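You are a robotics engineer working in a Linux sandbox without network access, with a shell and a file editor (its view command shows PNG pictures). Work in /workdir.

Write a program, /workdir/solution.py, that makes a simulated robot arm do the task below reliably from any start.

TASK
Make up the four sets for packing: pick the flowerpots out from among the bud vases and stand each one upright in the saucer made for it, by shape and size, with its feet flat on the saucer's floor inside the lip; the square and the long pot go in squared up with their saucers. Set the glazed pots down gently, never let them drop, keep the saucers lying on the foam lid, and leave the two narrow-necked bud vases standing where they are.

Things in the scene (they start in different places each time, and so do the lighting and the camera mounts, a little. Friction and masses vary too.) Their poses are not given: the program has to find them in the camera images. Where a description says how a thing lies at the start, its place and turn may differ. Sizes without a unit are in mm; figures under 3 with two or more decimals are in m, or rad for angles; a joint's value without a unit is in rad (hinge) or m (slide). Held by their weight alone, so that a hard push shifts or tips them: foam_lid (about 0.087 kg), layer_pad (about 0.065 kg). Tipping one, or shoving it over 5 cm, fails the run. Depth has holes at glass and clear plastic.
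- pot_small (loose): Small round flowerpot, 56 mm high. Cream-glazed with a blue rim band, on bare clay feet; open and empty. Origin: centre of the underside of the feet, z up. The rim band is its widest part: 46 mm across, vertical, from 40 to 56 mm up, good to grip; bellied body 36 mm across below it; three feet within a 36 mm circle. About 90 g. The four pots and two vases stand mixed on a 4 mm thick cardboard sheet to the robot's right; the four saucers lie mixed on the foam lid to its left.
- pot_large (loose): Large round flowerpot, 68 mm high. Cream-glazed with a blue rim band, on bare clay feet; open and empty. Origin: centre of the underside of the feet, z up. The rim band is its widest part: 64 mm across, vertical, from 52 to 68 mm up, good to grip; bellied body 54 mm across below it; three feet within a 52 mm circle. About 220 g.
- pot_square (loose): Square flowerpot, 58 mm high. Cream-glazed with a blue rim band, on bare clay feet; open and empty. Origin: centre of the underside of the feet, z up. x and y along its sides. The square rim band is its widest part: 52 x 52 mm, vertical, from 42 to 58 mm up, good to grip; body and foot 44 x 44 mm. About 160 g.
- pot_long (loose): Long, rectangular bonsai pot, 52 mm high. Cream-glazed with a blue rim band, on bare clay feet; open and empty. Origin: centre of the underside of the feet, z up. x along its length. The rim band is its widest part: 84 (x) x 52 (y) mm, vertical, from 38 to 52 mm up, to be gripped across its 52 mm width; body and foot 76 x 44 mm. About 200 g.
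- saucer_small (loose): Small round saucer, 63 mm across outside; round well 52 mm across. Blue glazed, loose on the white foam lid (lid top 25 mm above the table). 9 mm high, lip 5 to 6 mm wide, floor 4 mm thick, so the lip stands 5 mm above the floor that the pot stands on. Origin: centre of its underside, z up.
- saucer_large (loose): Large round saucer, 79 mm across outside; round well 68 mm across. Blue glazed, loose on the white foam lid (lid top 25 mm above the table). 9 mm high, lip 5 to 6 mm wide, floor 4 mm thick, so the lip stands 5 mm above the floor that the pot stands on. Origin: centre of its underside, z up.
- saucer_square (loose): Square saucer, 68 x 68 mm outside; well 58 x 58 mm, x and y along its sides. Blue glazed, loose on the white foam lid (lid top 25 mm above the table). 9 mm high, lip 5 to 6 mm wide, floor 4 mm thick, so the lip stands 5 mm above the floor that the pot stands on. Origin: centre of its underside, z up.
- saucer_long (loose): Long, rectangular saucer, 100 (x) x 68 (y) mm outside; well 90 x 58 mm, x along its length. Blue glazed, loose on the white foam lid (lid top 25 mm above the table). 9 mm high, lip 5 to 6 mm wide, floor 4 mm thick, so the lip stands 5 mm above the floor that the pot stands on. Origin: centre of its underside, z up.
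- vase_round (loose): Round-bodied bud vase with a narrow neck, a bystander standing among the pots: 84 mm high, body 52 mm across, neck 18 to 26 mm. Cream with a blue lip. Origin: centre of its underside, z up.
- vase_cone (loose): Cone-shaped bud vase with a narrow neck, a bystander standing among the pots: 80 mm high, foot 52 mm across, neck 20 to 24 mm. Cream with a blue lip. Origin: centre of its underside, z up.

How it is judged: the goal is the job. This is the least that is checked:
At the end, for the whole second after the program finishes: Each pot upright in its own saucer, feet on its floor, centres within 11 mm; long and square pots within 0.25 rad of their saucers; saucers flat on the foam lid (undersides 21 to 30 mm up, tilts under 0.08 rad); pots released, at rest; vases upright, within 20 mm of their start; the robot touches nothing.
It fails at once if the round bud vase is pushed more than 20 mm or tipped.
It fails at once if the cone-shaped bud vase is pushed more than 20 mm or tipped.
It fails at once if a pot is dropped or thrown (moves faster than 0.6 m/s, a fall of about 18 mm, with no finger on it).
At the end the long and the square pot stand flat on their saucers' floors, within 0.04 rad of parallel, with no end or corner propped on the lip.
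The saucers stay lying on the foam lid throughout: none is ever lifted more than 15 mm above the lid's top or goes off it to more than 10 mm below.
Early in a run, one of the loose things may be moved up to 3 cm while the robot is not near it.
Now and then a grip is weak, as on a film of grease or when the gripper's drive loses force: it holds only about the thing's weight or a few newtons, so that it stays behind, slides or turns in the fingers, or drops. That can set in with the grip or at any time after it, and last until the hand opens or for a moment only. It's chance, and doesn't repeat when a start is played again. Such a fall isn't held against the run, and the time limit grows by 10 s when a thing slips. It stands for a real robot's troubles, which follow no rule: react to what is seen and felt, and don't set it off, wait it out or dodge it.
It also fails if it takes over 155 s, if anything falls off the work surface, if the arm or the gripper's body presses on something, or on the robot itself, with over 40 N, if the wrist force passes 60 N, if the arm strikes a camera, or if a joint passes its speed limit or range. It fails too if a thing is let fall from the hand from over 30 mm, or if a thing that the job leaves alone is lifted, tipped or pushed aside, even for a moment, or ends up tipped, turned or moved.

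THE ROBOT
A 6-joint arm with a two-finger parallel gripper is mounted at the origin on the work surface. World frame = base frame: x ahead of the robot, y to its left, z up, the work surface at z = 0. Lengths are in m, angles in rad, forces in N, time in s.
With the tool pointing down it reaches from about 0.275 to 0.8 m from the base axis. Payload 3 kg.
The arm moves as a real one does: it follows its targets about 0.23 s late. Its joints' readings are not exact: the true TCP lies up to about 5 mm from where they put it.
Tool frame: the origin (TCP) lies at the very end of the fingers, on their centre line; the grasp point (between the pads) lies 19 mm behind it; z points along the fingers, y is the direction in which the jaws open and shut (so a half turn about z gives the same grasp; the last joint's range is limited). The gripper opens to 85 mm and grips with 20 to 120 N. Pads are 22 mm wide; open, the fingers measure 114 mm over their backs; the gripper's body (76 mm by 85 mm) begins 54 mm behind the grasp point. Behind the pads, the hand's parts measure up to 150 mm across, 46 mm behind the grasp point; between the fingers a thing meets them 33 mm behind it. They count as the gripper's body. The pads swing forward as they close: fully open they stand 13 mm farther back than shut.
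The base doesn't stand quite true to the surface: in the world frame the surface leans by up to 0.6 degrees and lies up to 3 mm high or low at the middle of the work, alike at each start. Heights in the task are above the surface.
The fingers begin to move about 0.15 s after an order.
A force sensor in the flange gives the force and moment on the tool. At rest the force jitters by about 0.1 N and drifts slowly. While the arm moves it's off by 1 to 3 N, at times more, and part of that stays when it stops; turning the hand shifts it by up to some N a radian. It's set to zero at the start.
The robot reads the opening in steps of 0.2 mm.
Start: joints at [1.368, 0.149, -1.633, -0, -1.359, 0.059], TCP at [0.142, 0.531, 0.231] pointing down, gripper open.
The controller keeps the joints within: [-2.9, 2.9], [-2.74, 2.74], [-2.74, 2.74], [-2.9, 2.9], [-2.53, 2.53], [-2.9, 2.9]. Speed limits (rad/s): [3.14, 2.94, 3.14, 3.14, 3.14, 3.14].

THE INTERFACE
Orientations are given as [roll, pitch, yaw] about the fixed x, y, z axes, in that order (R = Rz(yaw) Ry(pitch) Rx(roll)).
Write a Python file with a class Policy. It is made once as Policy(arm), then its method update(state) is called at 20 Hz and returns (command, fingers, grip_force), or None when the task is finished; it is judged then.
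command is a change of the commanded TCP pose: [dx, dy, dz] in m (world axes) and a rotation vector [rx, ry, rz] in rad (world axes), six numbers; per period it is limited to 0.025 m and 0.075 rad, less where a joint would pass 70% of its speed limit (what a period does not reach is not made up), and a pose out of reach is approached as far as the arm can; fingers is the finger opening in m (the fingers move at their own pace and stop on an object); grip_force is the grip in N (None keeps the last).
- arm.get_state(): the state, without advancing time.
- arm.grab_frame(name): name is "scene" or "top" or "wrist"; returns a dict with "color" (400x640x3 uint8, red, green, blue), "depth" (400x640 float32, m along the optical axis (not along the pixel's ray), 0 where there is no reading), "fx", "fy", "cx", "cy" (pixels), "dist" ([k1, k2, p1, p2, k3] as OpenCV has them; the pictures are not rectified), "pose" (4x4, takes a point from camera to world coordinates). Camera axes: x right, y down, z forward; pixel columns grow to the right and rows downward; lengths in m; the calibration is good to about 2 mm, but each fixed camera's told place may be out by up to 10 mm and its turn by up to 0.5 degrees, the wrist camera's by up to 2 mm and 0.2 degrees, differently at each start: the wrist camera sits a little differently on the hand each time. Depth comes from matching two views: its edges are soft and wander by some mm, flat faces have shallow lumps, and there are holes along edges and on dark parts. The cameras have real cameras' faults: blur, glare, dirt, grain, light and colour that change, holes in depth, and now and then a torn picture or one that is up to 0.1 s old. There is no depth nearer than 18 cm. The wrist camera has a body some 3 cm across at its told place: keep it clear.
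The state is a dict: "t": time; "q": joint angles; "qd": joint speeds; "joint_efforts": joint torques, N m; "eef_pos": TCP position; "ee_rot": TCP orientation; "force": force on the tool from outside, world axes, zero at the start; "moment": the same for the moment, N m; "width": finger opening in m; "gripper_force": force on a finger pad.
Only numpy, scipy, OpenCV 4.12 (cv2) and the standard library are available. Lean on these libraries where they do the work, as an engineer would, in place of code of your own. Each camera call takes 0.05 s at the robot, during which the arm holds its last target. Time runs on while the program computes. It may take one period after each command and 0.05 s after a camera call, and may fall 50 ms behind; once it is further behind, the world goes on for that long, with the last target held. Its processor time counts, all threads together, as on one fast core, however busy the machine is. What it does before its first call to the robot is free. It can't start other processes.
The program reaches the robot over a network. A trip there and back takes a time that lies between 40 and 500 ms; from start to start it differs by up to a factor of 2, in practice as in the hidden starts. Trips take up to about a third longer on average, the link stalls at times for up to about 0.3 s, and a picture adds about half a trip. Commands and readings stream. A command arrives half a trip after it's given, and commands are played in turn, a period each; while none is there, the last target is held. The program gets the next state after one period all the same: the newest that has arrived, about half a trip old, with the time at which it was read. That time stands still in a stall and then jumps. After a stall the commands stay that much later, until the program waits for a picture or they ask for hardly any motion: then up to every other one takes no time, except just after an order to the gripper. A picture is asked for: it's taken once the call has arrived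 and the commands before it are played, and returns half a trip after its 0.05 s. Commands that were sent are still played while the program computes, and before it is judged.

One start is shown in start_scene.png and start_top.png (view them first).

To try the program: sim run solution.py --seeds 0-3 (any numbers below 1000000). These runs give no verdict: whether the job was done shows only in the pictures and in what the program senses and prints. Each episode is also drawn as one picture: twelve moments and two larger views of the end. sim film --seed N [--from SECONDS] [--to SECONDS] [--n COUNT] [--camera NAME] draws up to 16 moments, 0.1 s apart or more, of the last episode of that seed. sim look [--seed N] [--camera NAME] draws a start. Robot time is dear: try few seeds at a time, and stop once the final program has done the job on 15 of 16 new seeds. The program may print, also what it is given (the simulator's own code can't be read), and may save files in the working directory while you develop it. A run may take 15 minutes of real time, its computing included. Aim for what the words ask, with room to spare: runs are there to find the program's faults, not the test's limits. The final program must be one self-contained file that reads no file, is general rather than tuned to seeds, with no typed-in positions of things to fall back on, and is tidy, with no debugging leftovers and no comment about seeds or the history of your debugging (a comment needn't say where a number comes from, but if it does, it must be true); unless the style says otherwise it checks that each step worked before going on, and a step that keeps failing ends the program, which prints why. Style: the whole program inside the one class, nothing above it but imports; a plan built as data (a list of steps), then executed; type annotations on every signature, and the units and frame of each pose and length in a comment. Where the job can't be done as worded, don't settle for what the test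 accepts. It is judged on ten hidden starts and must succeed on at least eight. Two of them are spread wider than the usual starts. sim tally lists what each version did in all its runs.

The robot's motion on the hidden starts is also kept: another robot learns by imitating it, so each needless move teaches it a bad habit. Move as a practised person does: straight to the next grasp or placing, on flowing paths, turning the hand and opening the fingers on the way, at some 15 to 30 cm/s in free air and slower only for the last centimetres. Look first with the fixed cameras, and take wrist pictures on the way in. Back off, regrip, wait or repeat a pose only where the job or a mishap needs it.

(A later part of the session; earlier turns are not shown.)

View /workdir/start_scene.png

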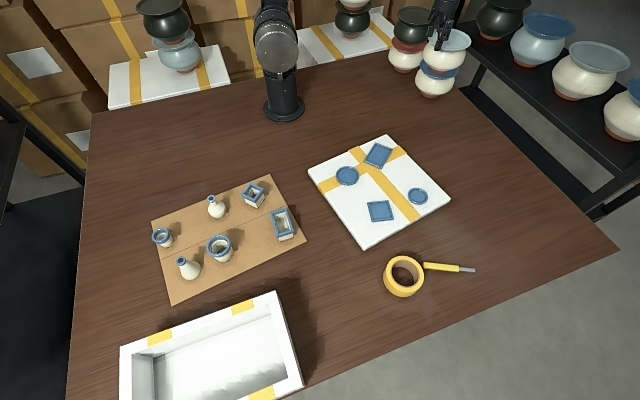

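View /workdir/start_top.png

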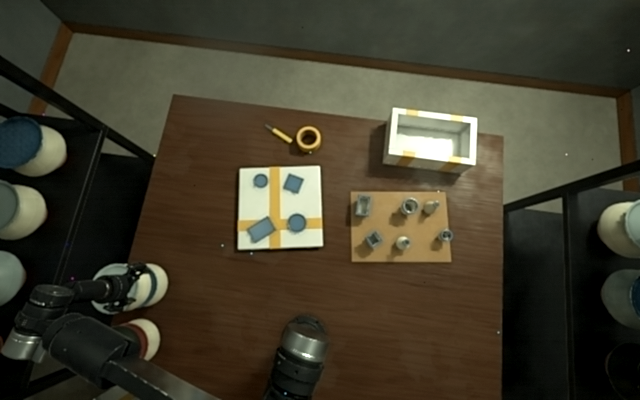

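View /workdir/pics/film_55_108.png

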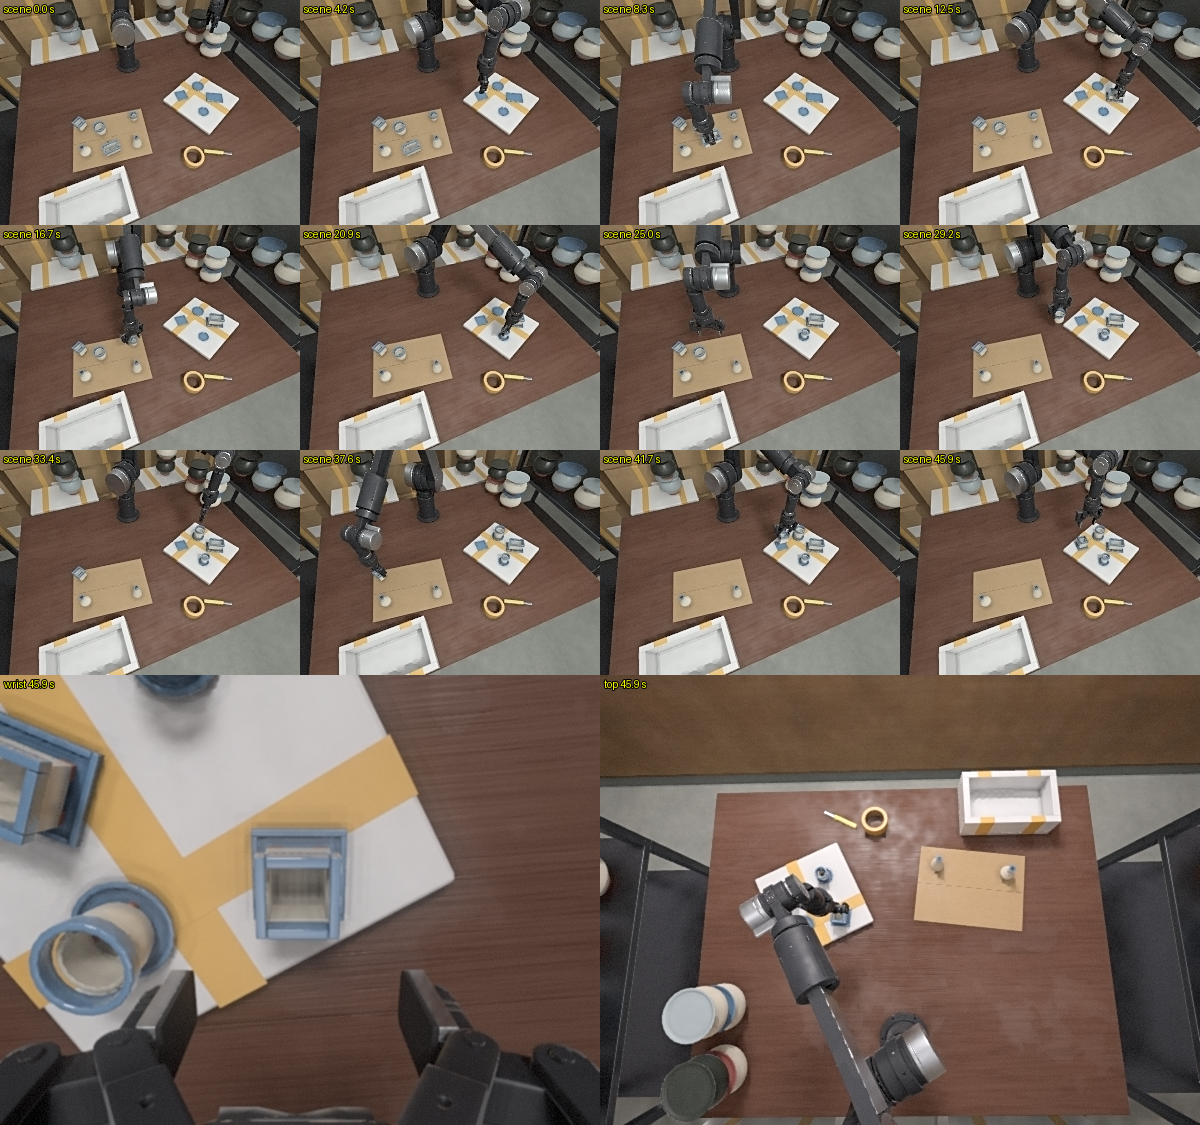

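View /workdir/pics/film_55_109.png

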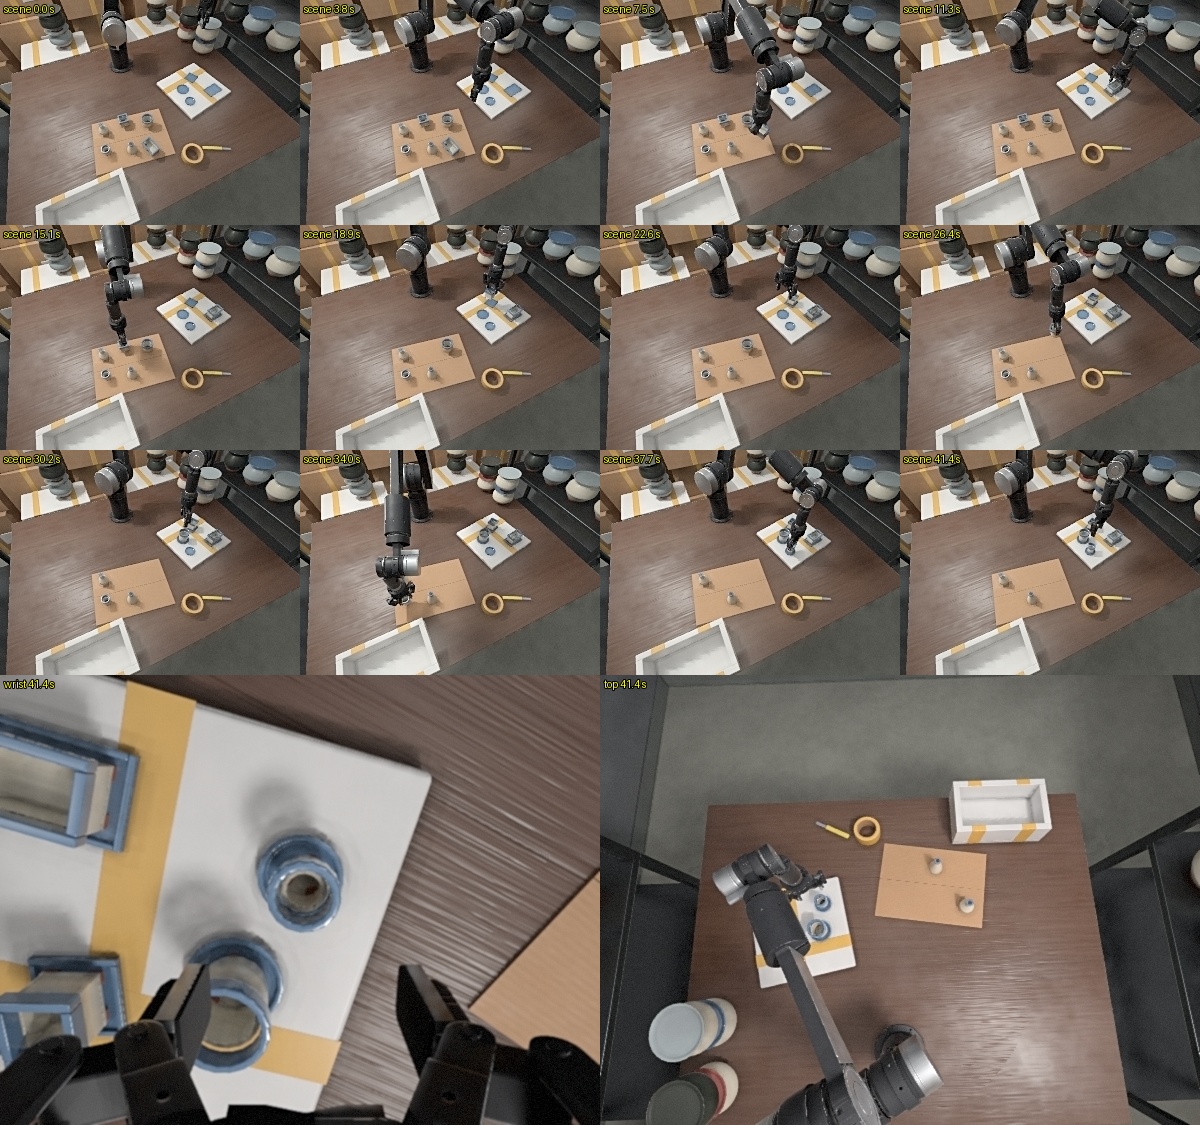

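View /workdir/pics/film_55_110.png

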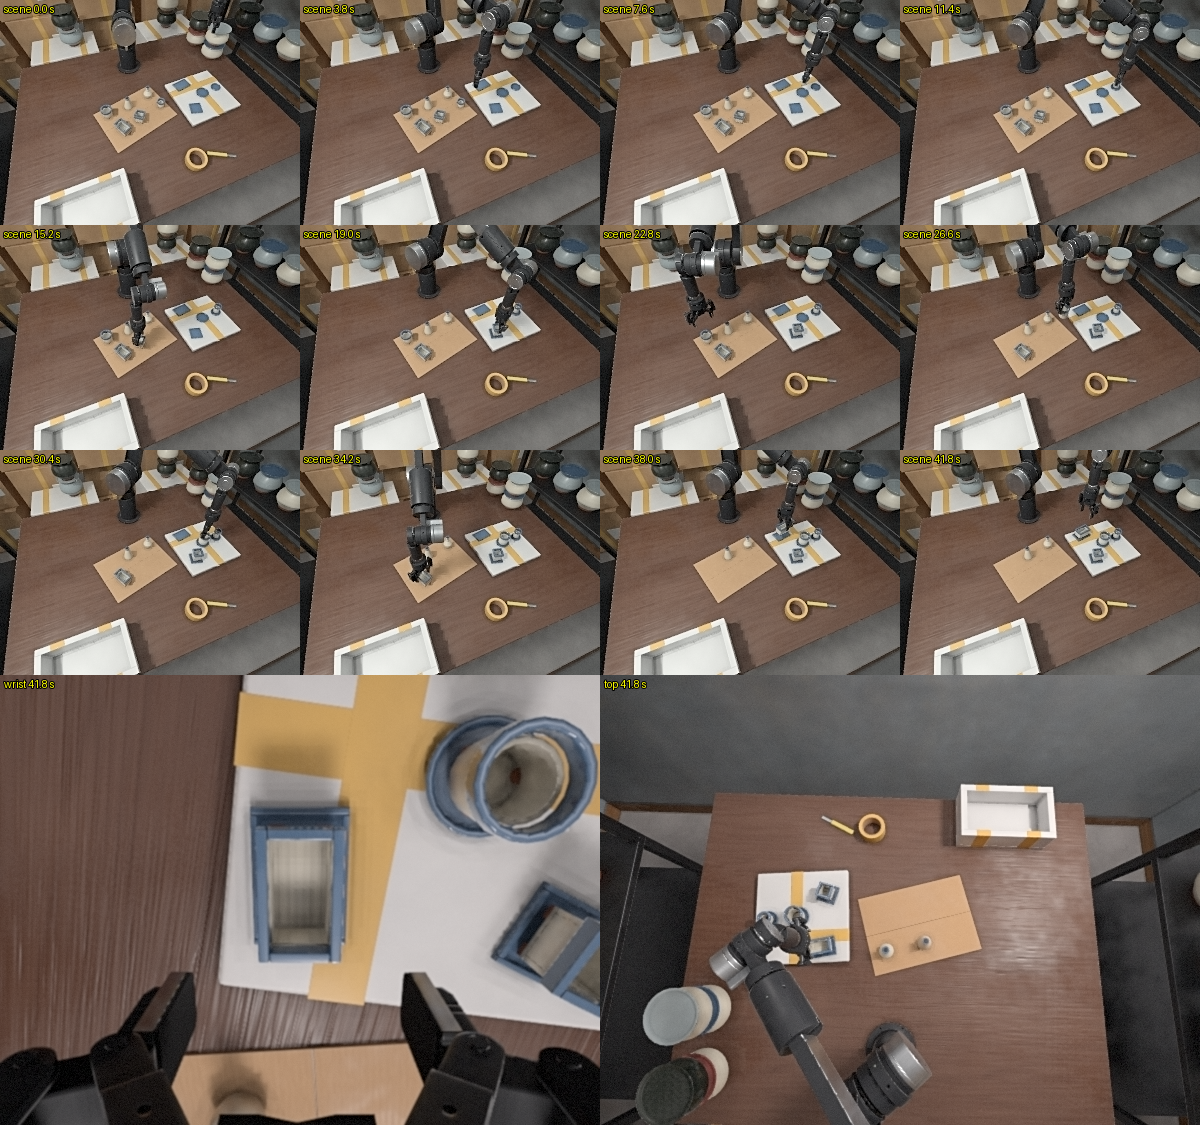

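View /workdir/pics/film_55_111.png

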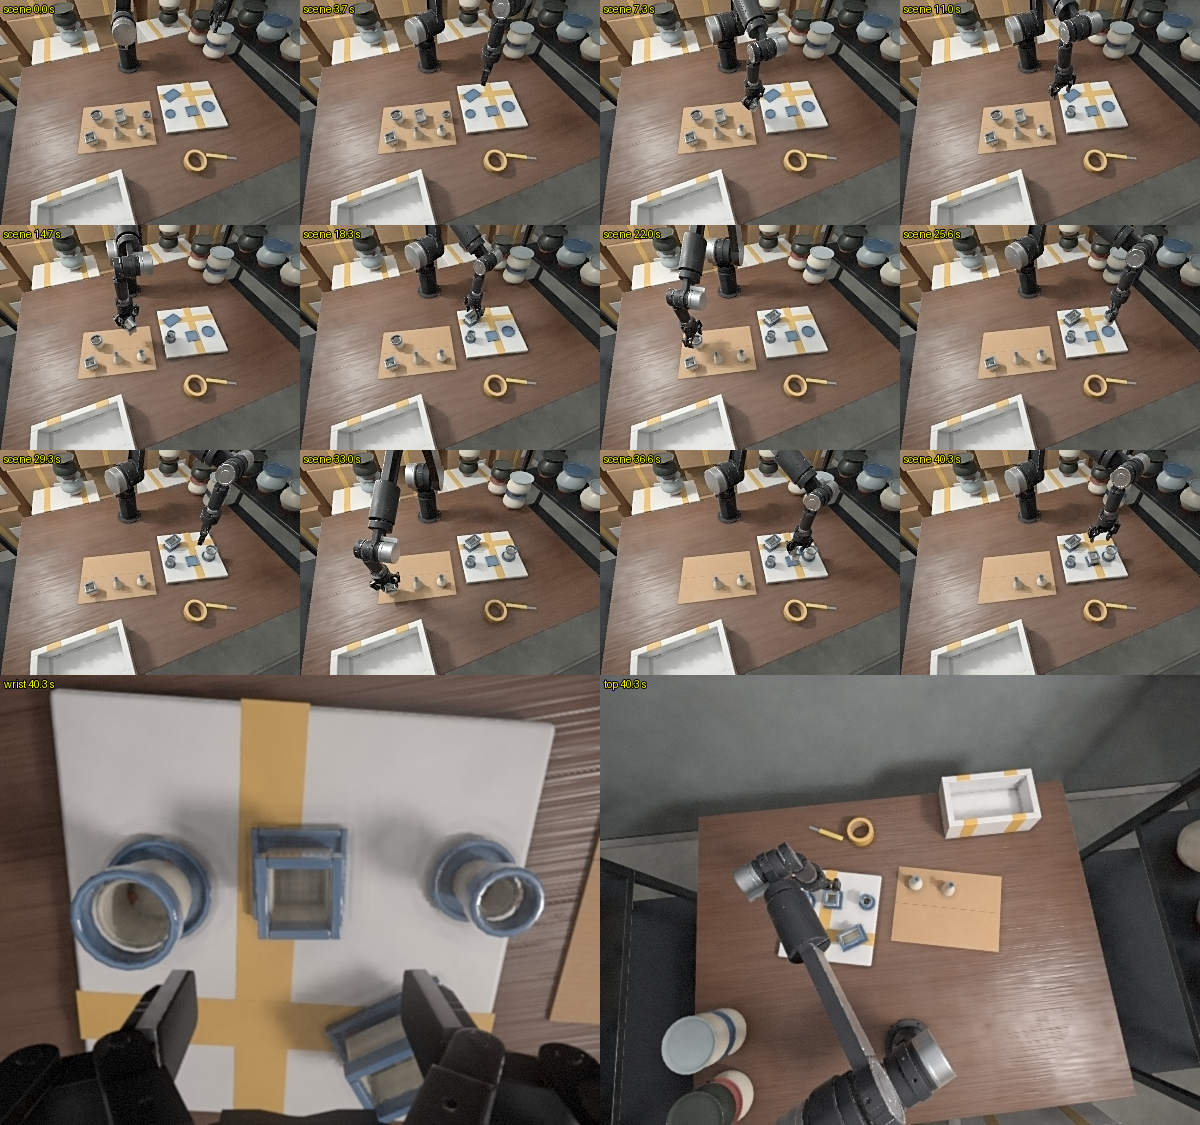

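```bash
cd /workdir && sim run solution.py --seeds 112-115
```

```text
seed 112: ran (40.97 s, 0.3 s of it while the program computed)
  peaks (forces smoothed over 0.04 s; joint_speed as a share of its limit): {'wrist_N': 17.41, 'joint_speed': 0.23}
  printed:
    10.7 s: square is seated, 0.6 mm and 0.002 rad off
    20.1 s: small is seated, 0.5 mm and 0.000 rad off
    29.2 s: long is seated, 1.7 mm and 0.003 rad off
    39.4 s: large is seated, 0.5 mm and 0.000 rad off
    All four pots stand in their saucers.
seed 113: ran (44.54 s, 0.3 s of it while the program computed)
  peaks (forces smoothed over 0.04 s; joint_speed as a share of its limit): {'wrist_N': 24.06, 'joint_speed': 0.22}
  printed:
    11.3 s: square is seated, 1.5 mm and 0.005 rad off
    21.3 s: long is seated, 0.9 mm and 0.001 rad off
    32.7 s: small is seated, 1.1 mm and 0.000 rad off
    43.0 s: large is seated, 0.8 mm and 0.000 rad off
    All four pots stand in their saucers.
seed 114: ran (41.64 s, 0.34 s of it while the program computed)
  peaks (forces smoothed over 0.04 s; joint_speed as a share of its limit): {'wrist_N': 18.58, 'joint_speed': 0.24}
  printed:
    10.7 s: small is seated, 1.3 mm and 0.000 rad off
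    20.2 s: long is seated, 0.9 mm and 0.002 rad off
    30.9 s: square is seated, 0.5 mm and 0.002 rad off
    40.1 s: large is seated, 1.0 mm and 0.000 rad off
    All four pots stand in their saucers.
seed 115: ran (45.63 s, 0.46 s of it while the program computed)
  peaks (forces smoothed over 0.04 s; joint_speed as a share of its limit): {'wrist_N': 26.1, 'joint_speed': 0.31}
  printed:
    14.5 s: square is seated, 0.9 mm and 0.003 rad off
    24.2 s: small is seated, 1.9 mm and 0.000 rad off
    34.1 s: large is seated, 1.4 mm and 0.000 rad off
    44.1 s: long is seated, 1.4 mm and 0.002 rad off
    All four pots stand in their saucers.
seed 112 drawn, picture: /workdir/pics/film_59_112.png
seed 113 drawn, picture: /workdir/pics/film_59_113.png
seed 114 drawn, picture: /workdir/pics/film_59_114.png
seed 115 drawn, picture: /workdir/pics/film_59_115.png
4 run
```

View /workdir/pics/film_59_112.png

View /workdir/pics/film_59_113.png

View /workdir/pics/film_59_114.png

View /workdir/pics/film_59_115.png

```bash
cd /workdir && sim tally; wc -l solution.py; grep -n "open(\|DBG\|seed" solution.py
```

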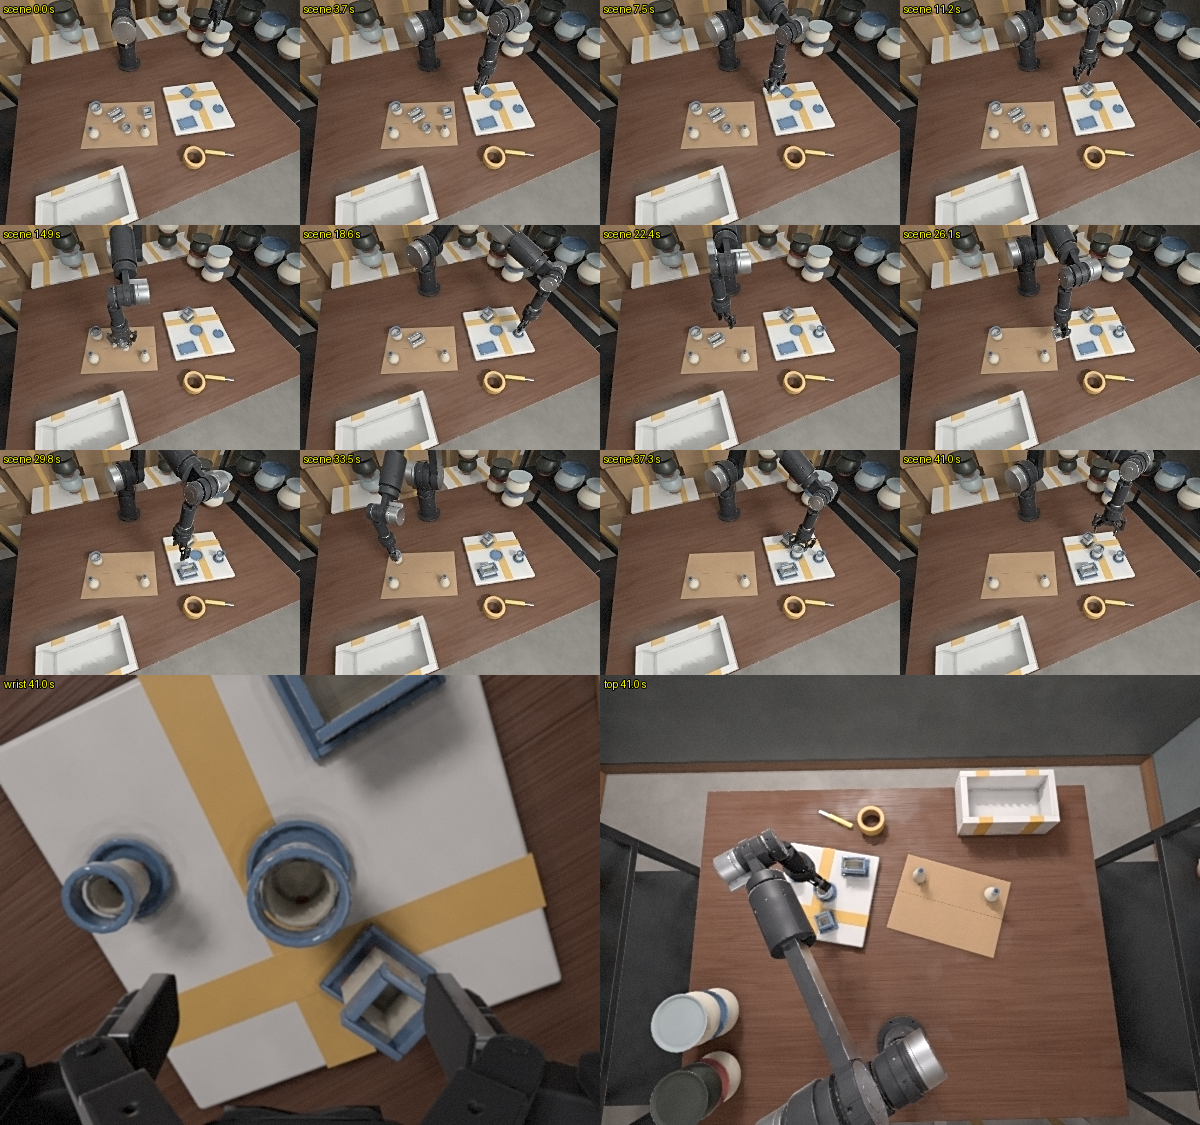

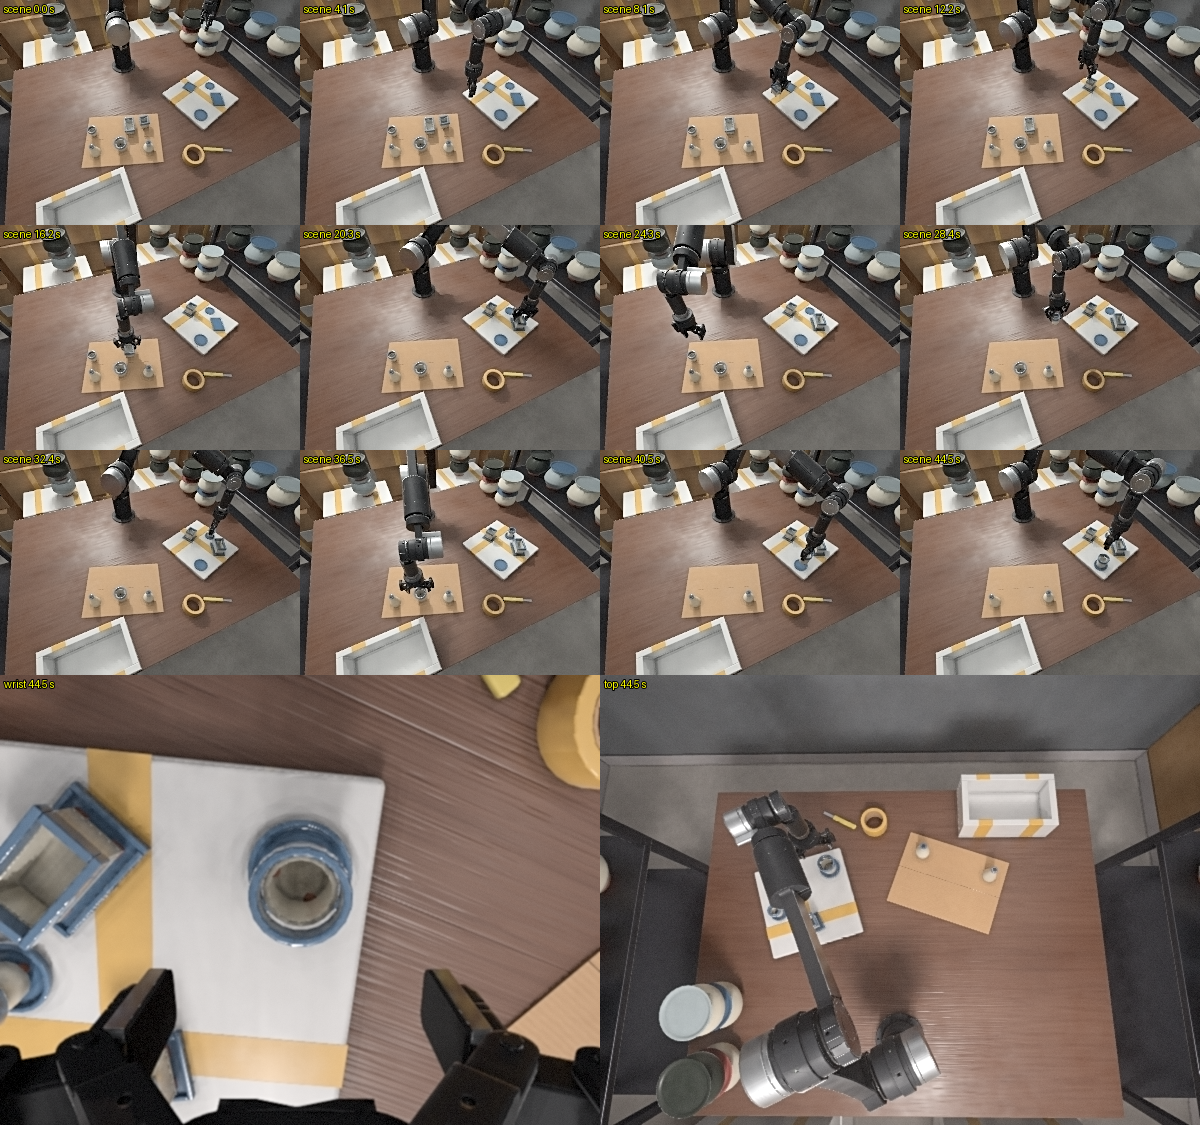

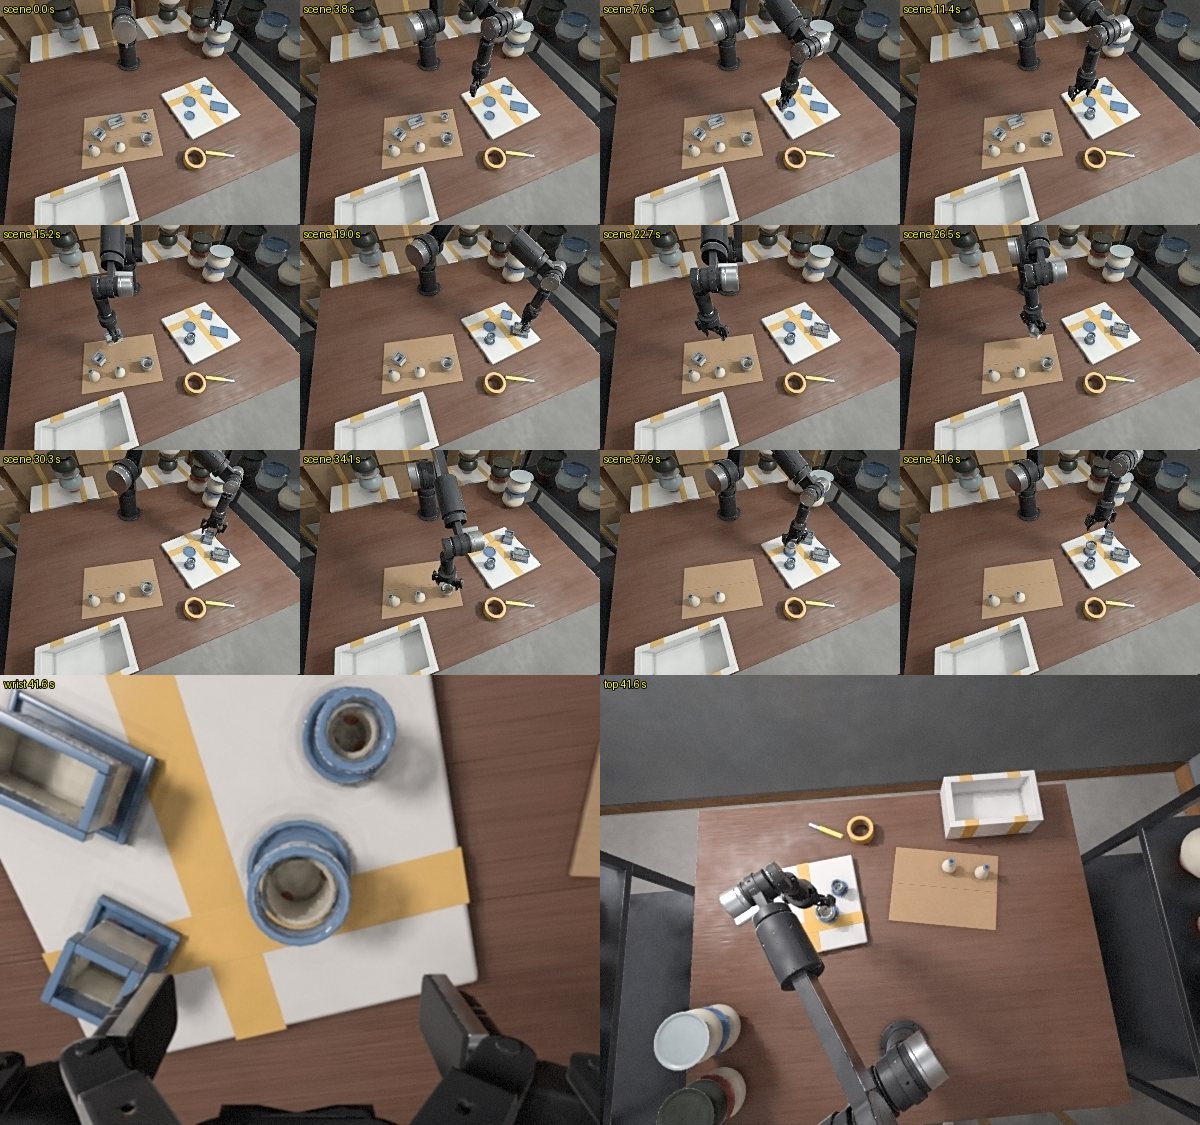

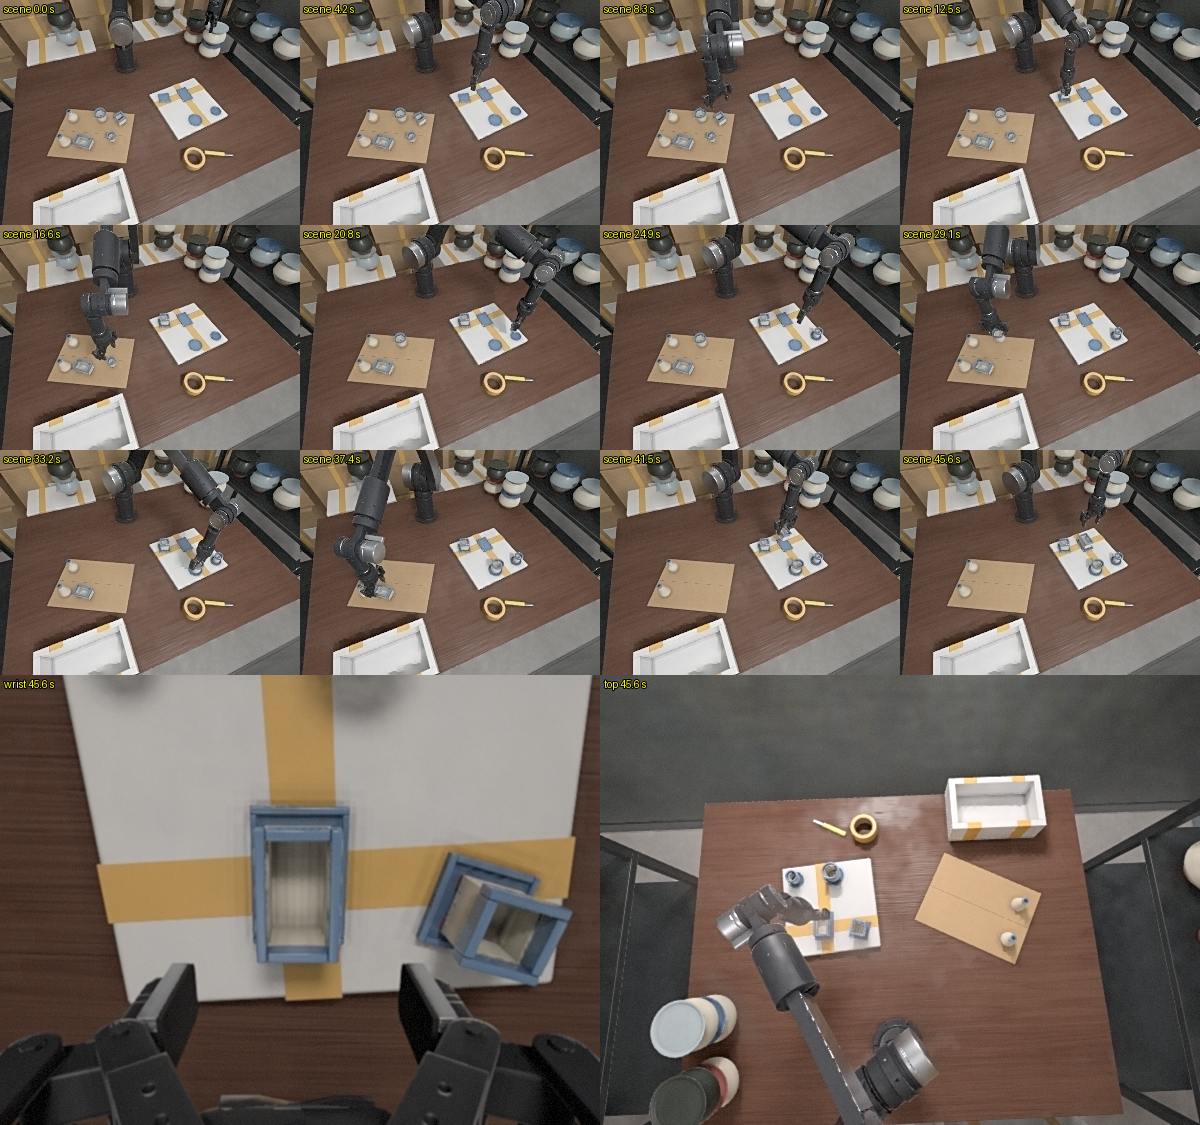

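```text
versions 1-2: 4 runs
version 3, dev/p0.py: 11 runs, on seeds 1-11; peak wrist force 0 N, highest fall 0 mm, largest shift of a thing to be left alone 0 mm
version 4, dev/run.py: 1 runs, on seeds 0; peak wrist force 31 N, highest fall 0 mm, largest shift of a thing to be left alone 0 mm
version 5, dev/run.py: 9 runs, on seeds 1-9; peak wrist force 34 N, highest fall 0 mm, largest shift of a thing to be left alone 0 mm
version 6, dev/run.py: 1 runs, on seeds 8; peak wrist force 11 N, highest fall 45 mm, largest shift of a thing to be left alone 1 mm
version 7, dev/run.py: 2 runs, on seeds 8-9; peak wrist force 15 N, highest fall 84 mm, largest shift of a thing to be left alone 0 mm
version 8, dev/run.py: 2 runs, on seeds 8-9; peak wrist force 22 N, highest fall 90 mm, largest shift of a thing to be left alone 3 mm
version 9, dev/run.py: 4 runs, on seeds 10-13; peak wrist force 31 N, highest fall 0 mm, largest shift of a thing to be left alone 0 mm
version 10, dev/run.py: 2 runs, on seeds 13-14; peak wrist force 21 N, highest fall 0 mm, largest shift of a thing to be left alone 0 mm
version 11, dev/run.py: 3 runs, on seeds 13-15; peak wrist force 29 N, highest fall 0 mm, largest shift of a thing to be left alone 0 mm
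version 12, dev/run.py: 3 runs, on seeds 16-18; peak wrist force 26 N, highest fall 102 mm, largest shift of a thing to be left alone 30 mm
version 13, dev/run.py: 1 runs, on seeds 17; peak wrist force 26 N, highest fall 48 mm, largest shift of a thing to be left alone 1 mm
version 14, solution.py as it stands: 16 runs, on seeds 100-115; peak wrist force 26 N, highest fall 0 mm, largest shift of a thing to be left alone 0 mm
1057 solution.py
```

```bash
cd /workdir && ls -t pics | grep -E "_(16|17|18)\.png"; ls -lt dev/runs/*.pkl | head -5; cd dev && cat u.py | head -40
```

```text
film_43_17.png
part_3_17.png
film_42_18.png
film_42_17.png
film_42_16.png
-rw-r--r-- 1 agent agent 34978566 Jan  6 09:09 dev/runs/efe7744b.pkl
-rw-r--r-- 1 agent agent 51756037 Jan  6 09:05 dev/runs/907f0b60.pkl
-rw-r--r-- 1 agent agent 51663291 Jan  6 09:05 dev/runs/ca872433.pkl
-rw-r--r-- 1 agent agent 54505699 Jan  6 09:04 dev/runs/01581e15.pkl
-rw-r--r-- 1 agent agent 54723314 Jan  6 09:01 dev/runs/0bd9d858.pkl
import pickle,glob,numpy as np,cv2
def cloud(f):
    h,w=f['depth'].shape
    u,v=np.meshgrid(np.arange(w),np.arange(h))
    K=np.array([[f['fx'],0,f['cx']],[0,f['fy'],f['cy']],[0,0,1]])
    p=cv2.undistortPoints(np.stack([u,v],-1).reshape(-1,1,2).astype(np.float32),K,f['dist']).reshape(h,w,2)
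    P=np.dstack([p,np.ones((h,w))])*f['depth'][...,None]
    return P@f['pose'][:3,:3].T+f['pose'][:3,3]
def zimg(f,lo=-.01,hi=.1):
    P=cloud(f);z=cv2.applyColorMap(np.clip((P[...,2]-lo)/(hi-lo)*255,0,255).astype(np.uint8),cv2.COLORMAP_TURBO); z[f['depth']==0]=0
    return z

def load(r):
    fr,log=pickle.load(open('dev/runs/%s.pkl'%r,'rb'))
    for p in sorted(glob.glob('dev/runs/%s.more*'%r)): fr+=pickle.load(open(p,'rb'))
    return fr,log
def policy_at(r,i,_c={}):
    import sys;sys.path.insert(0,'/workdir')
    from solution import Policy
    if r not in _c: _c[r]=load(r)
    fr,log=_c[r]
    class A:
        def grab_frame(s,n): return s.d[n]
    a=A();a.d={f['name']:f for f in fr[2::-1]};a.d.setdefault('top',a.d['scene']);P=Policy(a);P.update(log[0][0])
    T,P.fixtures=pickle.loads(fr[i]['T']);P.things={k:P.Thing(**dict(t,shape=P.Shape(*t['shape']))) for k,t in T.items()}
    a.d={fr[i]['name']:fr[i]};P.pose=fr[i]['cmd'].copy()
    return P,P._grab(fr[i]['name'])
```

View /workdir/pics/film_42_16.png

View /workdir/pics/film_42_18.png

```bash
cd /workdir && PYTHONPATH=dev python3 - <<'E'
from u import *
for r in ('ca872433','907f0b60','01581e15'):
    fr,log=load(r); print(r,len(fr),log[-1][0]['t'])
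    for k in ('vase_a','vase_b'):
        last=None
        for f in fr:
            if k in f['things']:
                p=f['things'][k][0]
                if last is None or np.linalg.norm(p-last)>.006: print('  ',k,'%.1f'%f['st']['t'],(p*1000).round()); last=p
E
```

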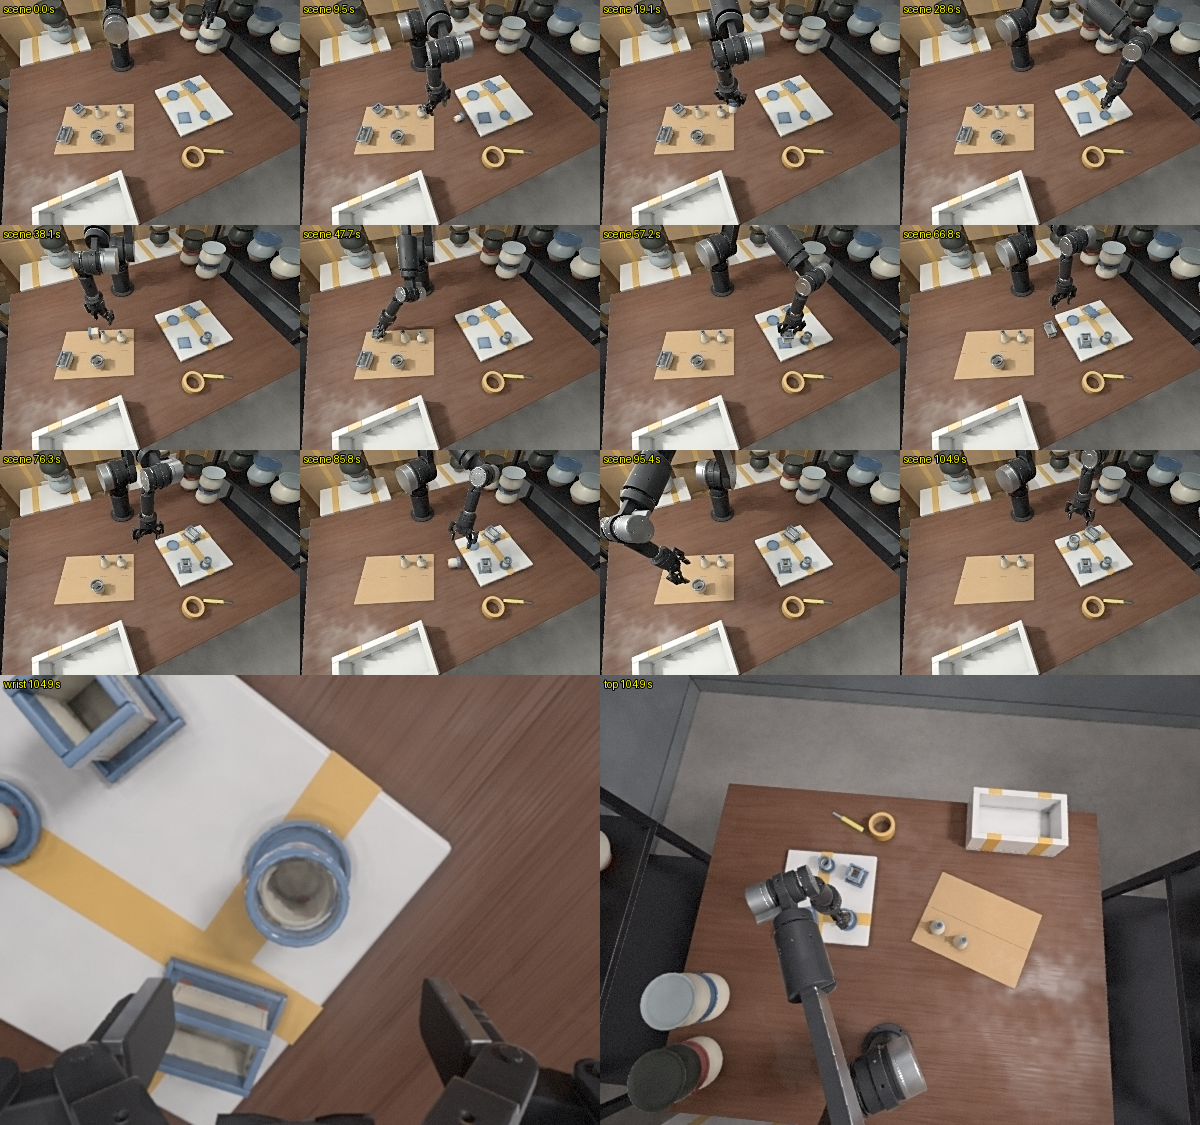

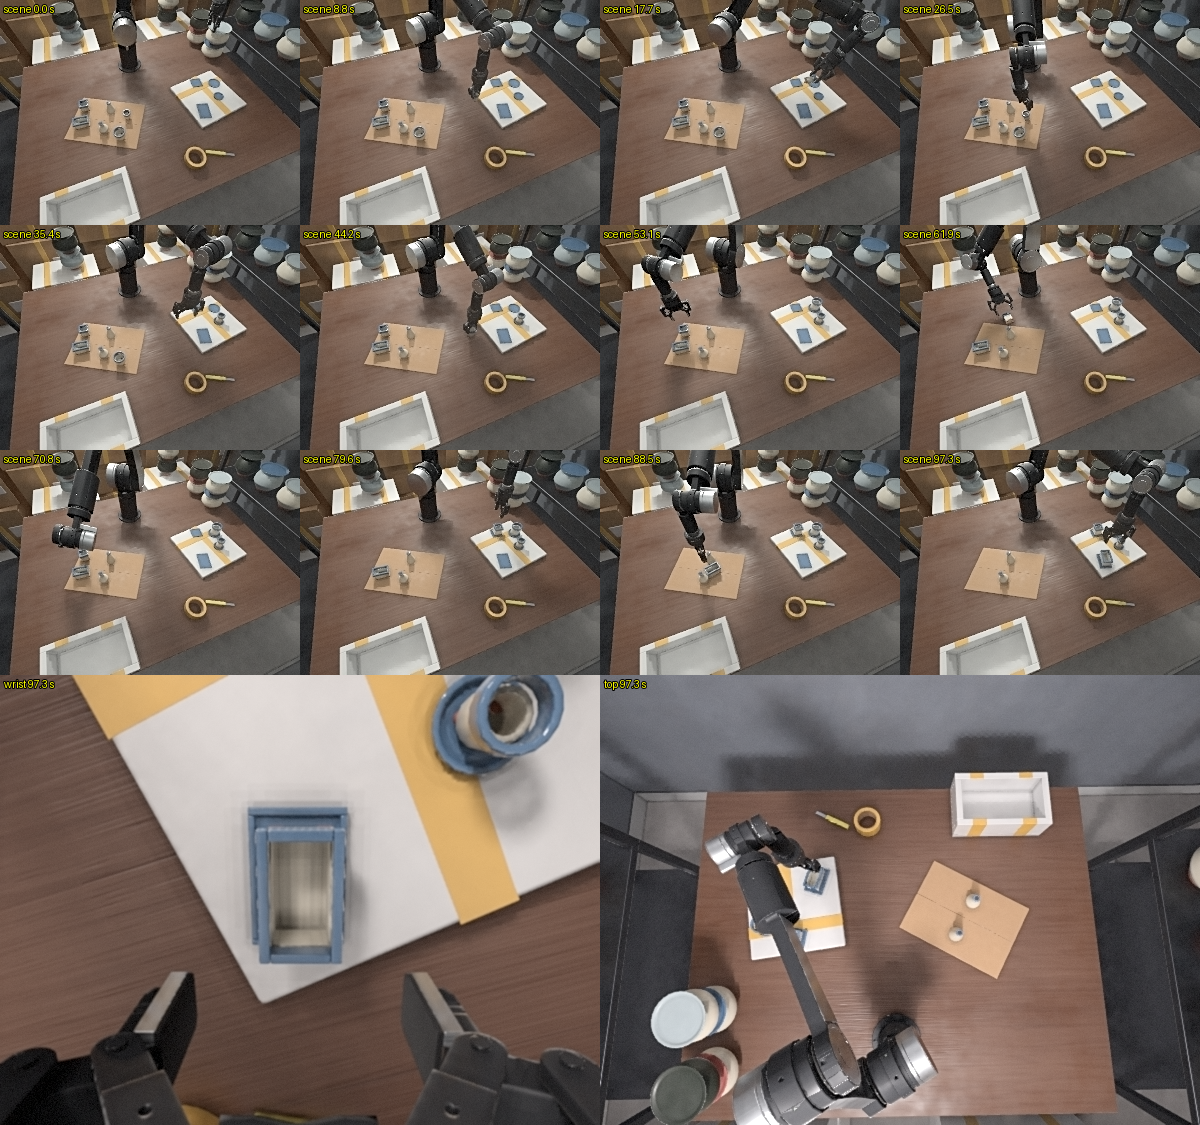

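```text
Traceback (most recent call last):
  File "<stdin>", line 1, in <module>
  File "/workdir/dev/u.py", line 1, in <module>
    import pickle,glob,numpy as np,cv2
ModuleNotFoundError: No module named 'cv2'
```

```bash
cd /workdir && python3 - <<'E'
import sys; sys.path.insert(0,'dev')
from u import *
for r in ('ca872433','907f0b60'):
    fr,log=load(r); print(r,len(fr),log[-1][0]['t'])
    for k in ('vase_a','vase_b'):
        last=None
        for f in fr:
            if k in f['things']:
                p=f['things'][k][0]
                if last is None or np.linalg.norm(p-last)>.006: print('  ',k,'%.1f'%f['st']['t'],(p*1000).round()); last=p
E
```

```text
ca872433 28 95.6417
   vase_a 0.8 [ 364. -222.]
   vase_a 2.8 [ 487. -284.]
   vase_a 42.1 [ 484. -290.]
   vase_b 0.8 [ 486. -282.]
   vase_b 2.8 [ 367. -219.]
   vase_b 59.5 [ 364. -225.]
907f0b60 28 103.2667
   vase_a 0.8 [ 366. -259.]
   vase_a 2.9 [ 376. -249.]
   vase_b 0.8 [ 419. -144.]
   vase_b 2.9 [ 428. -132.]
   vase_b 9.6 [ 425. -140.]
```

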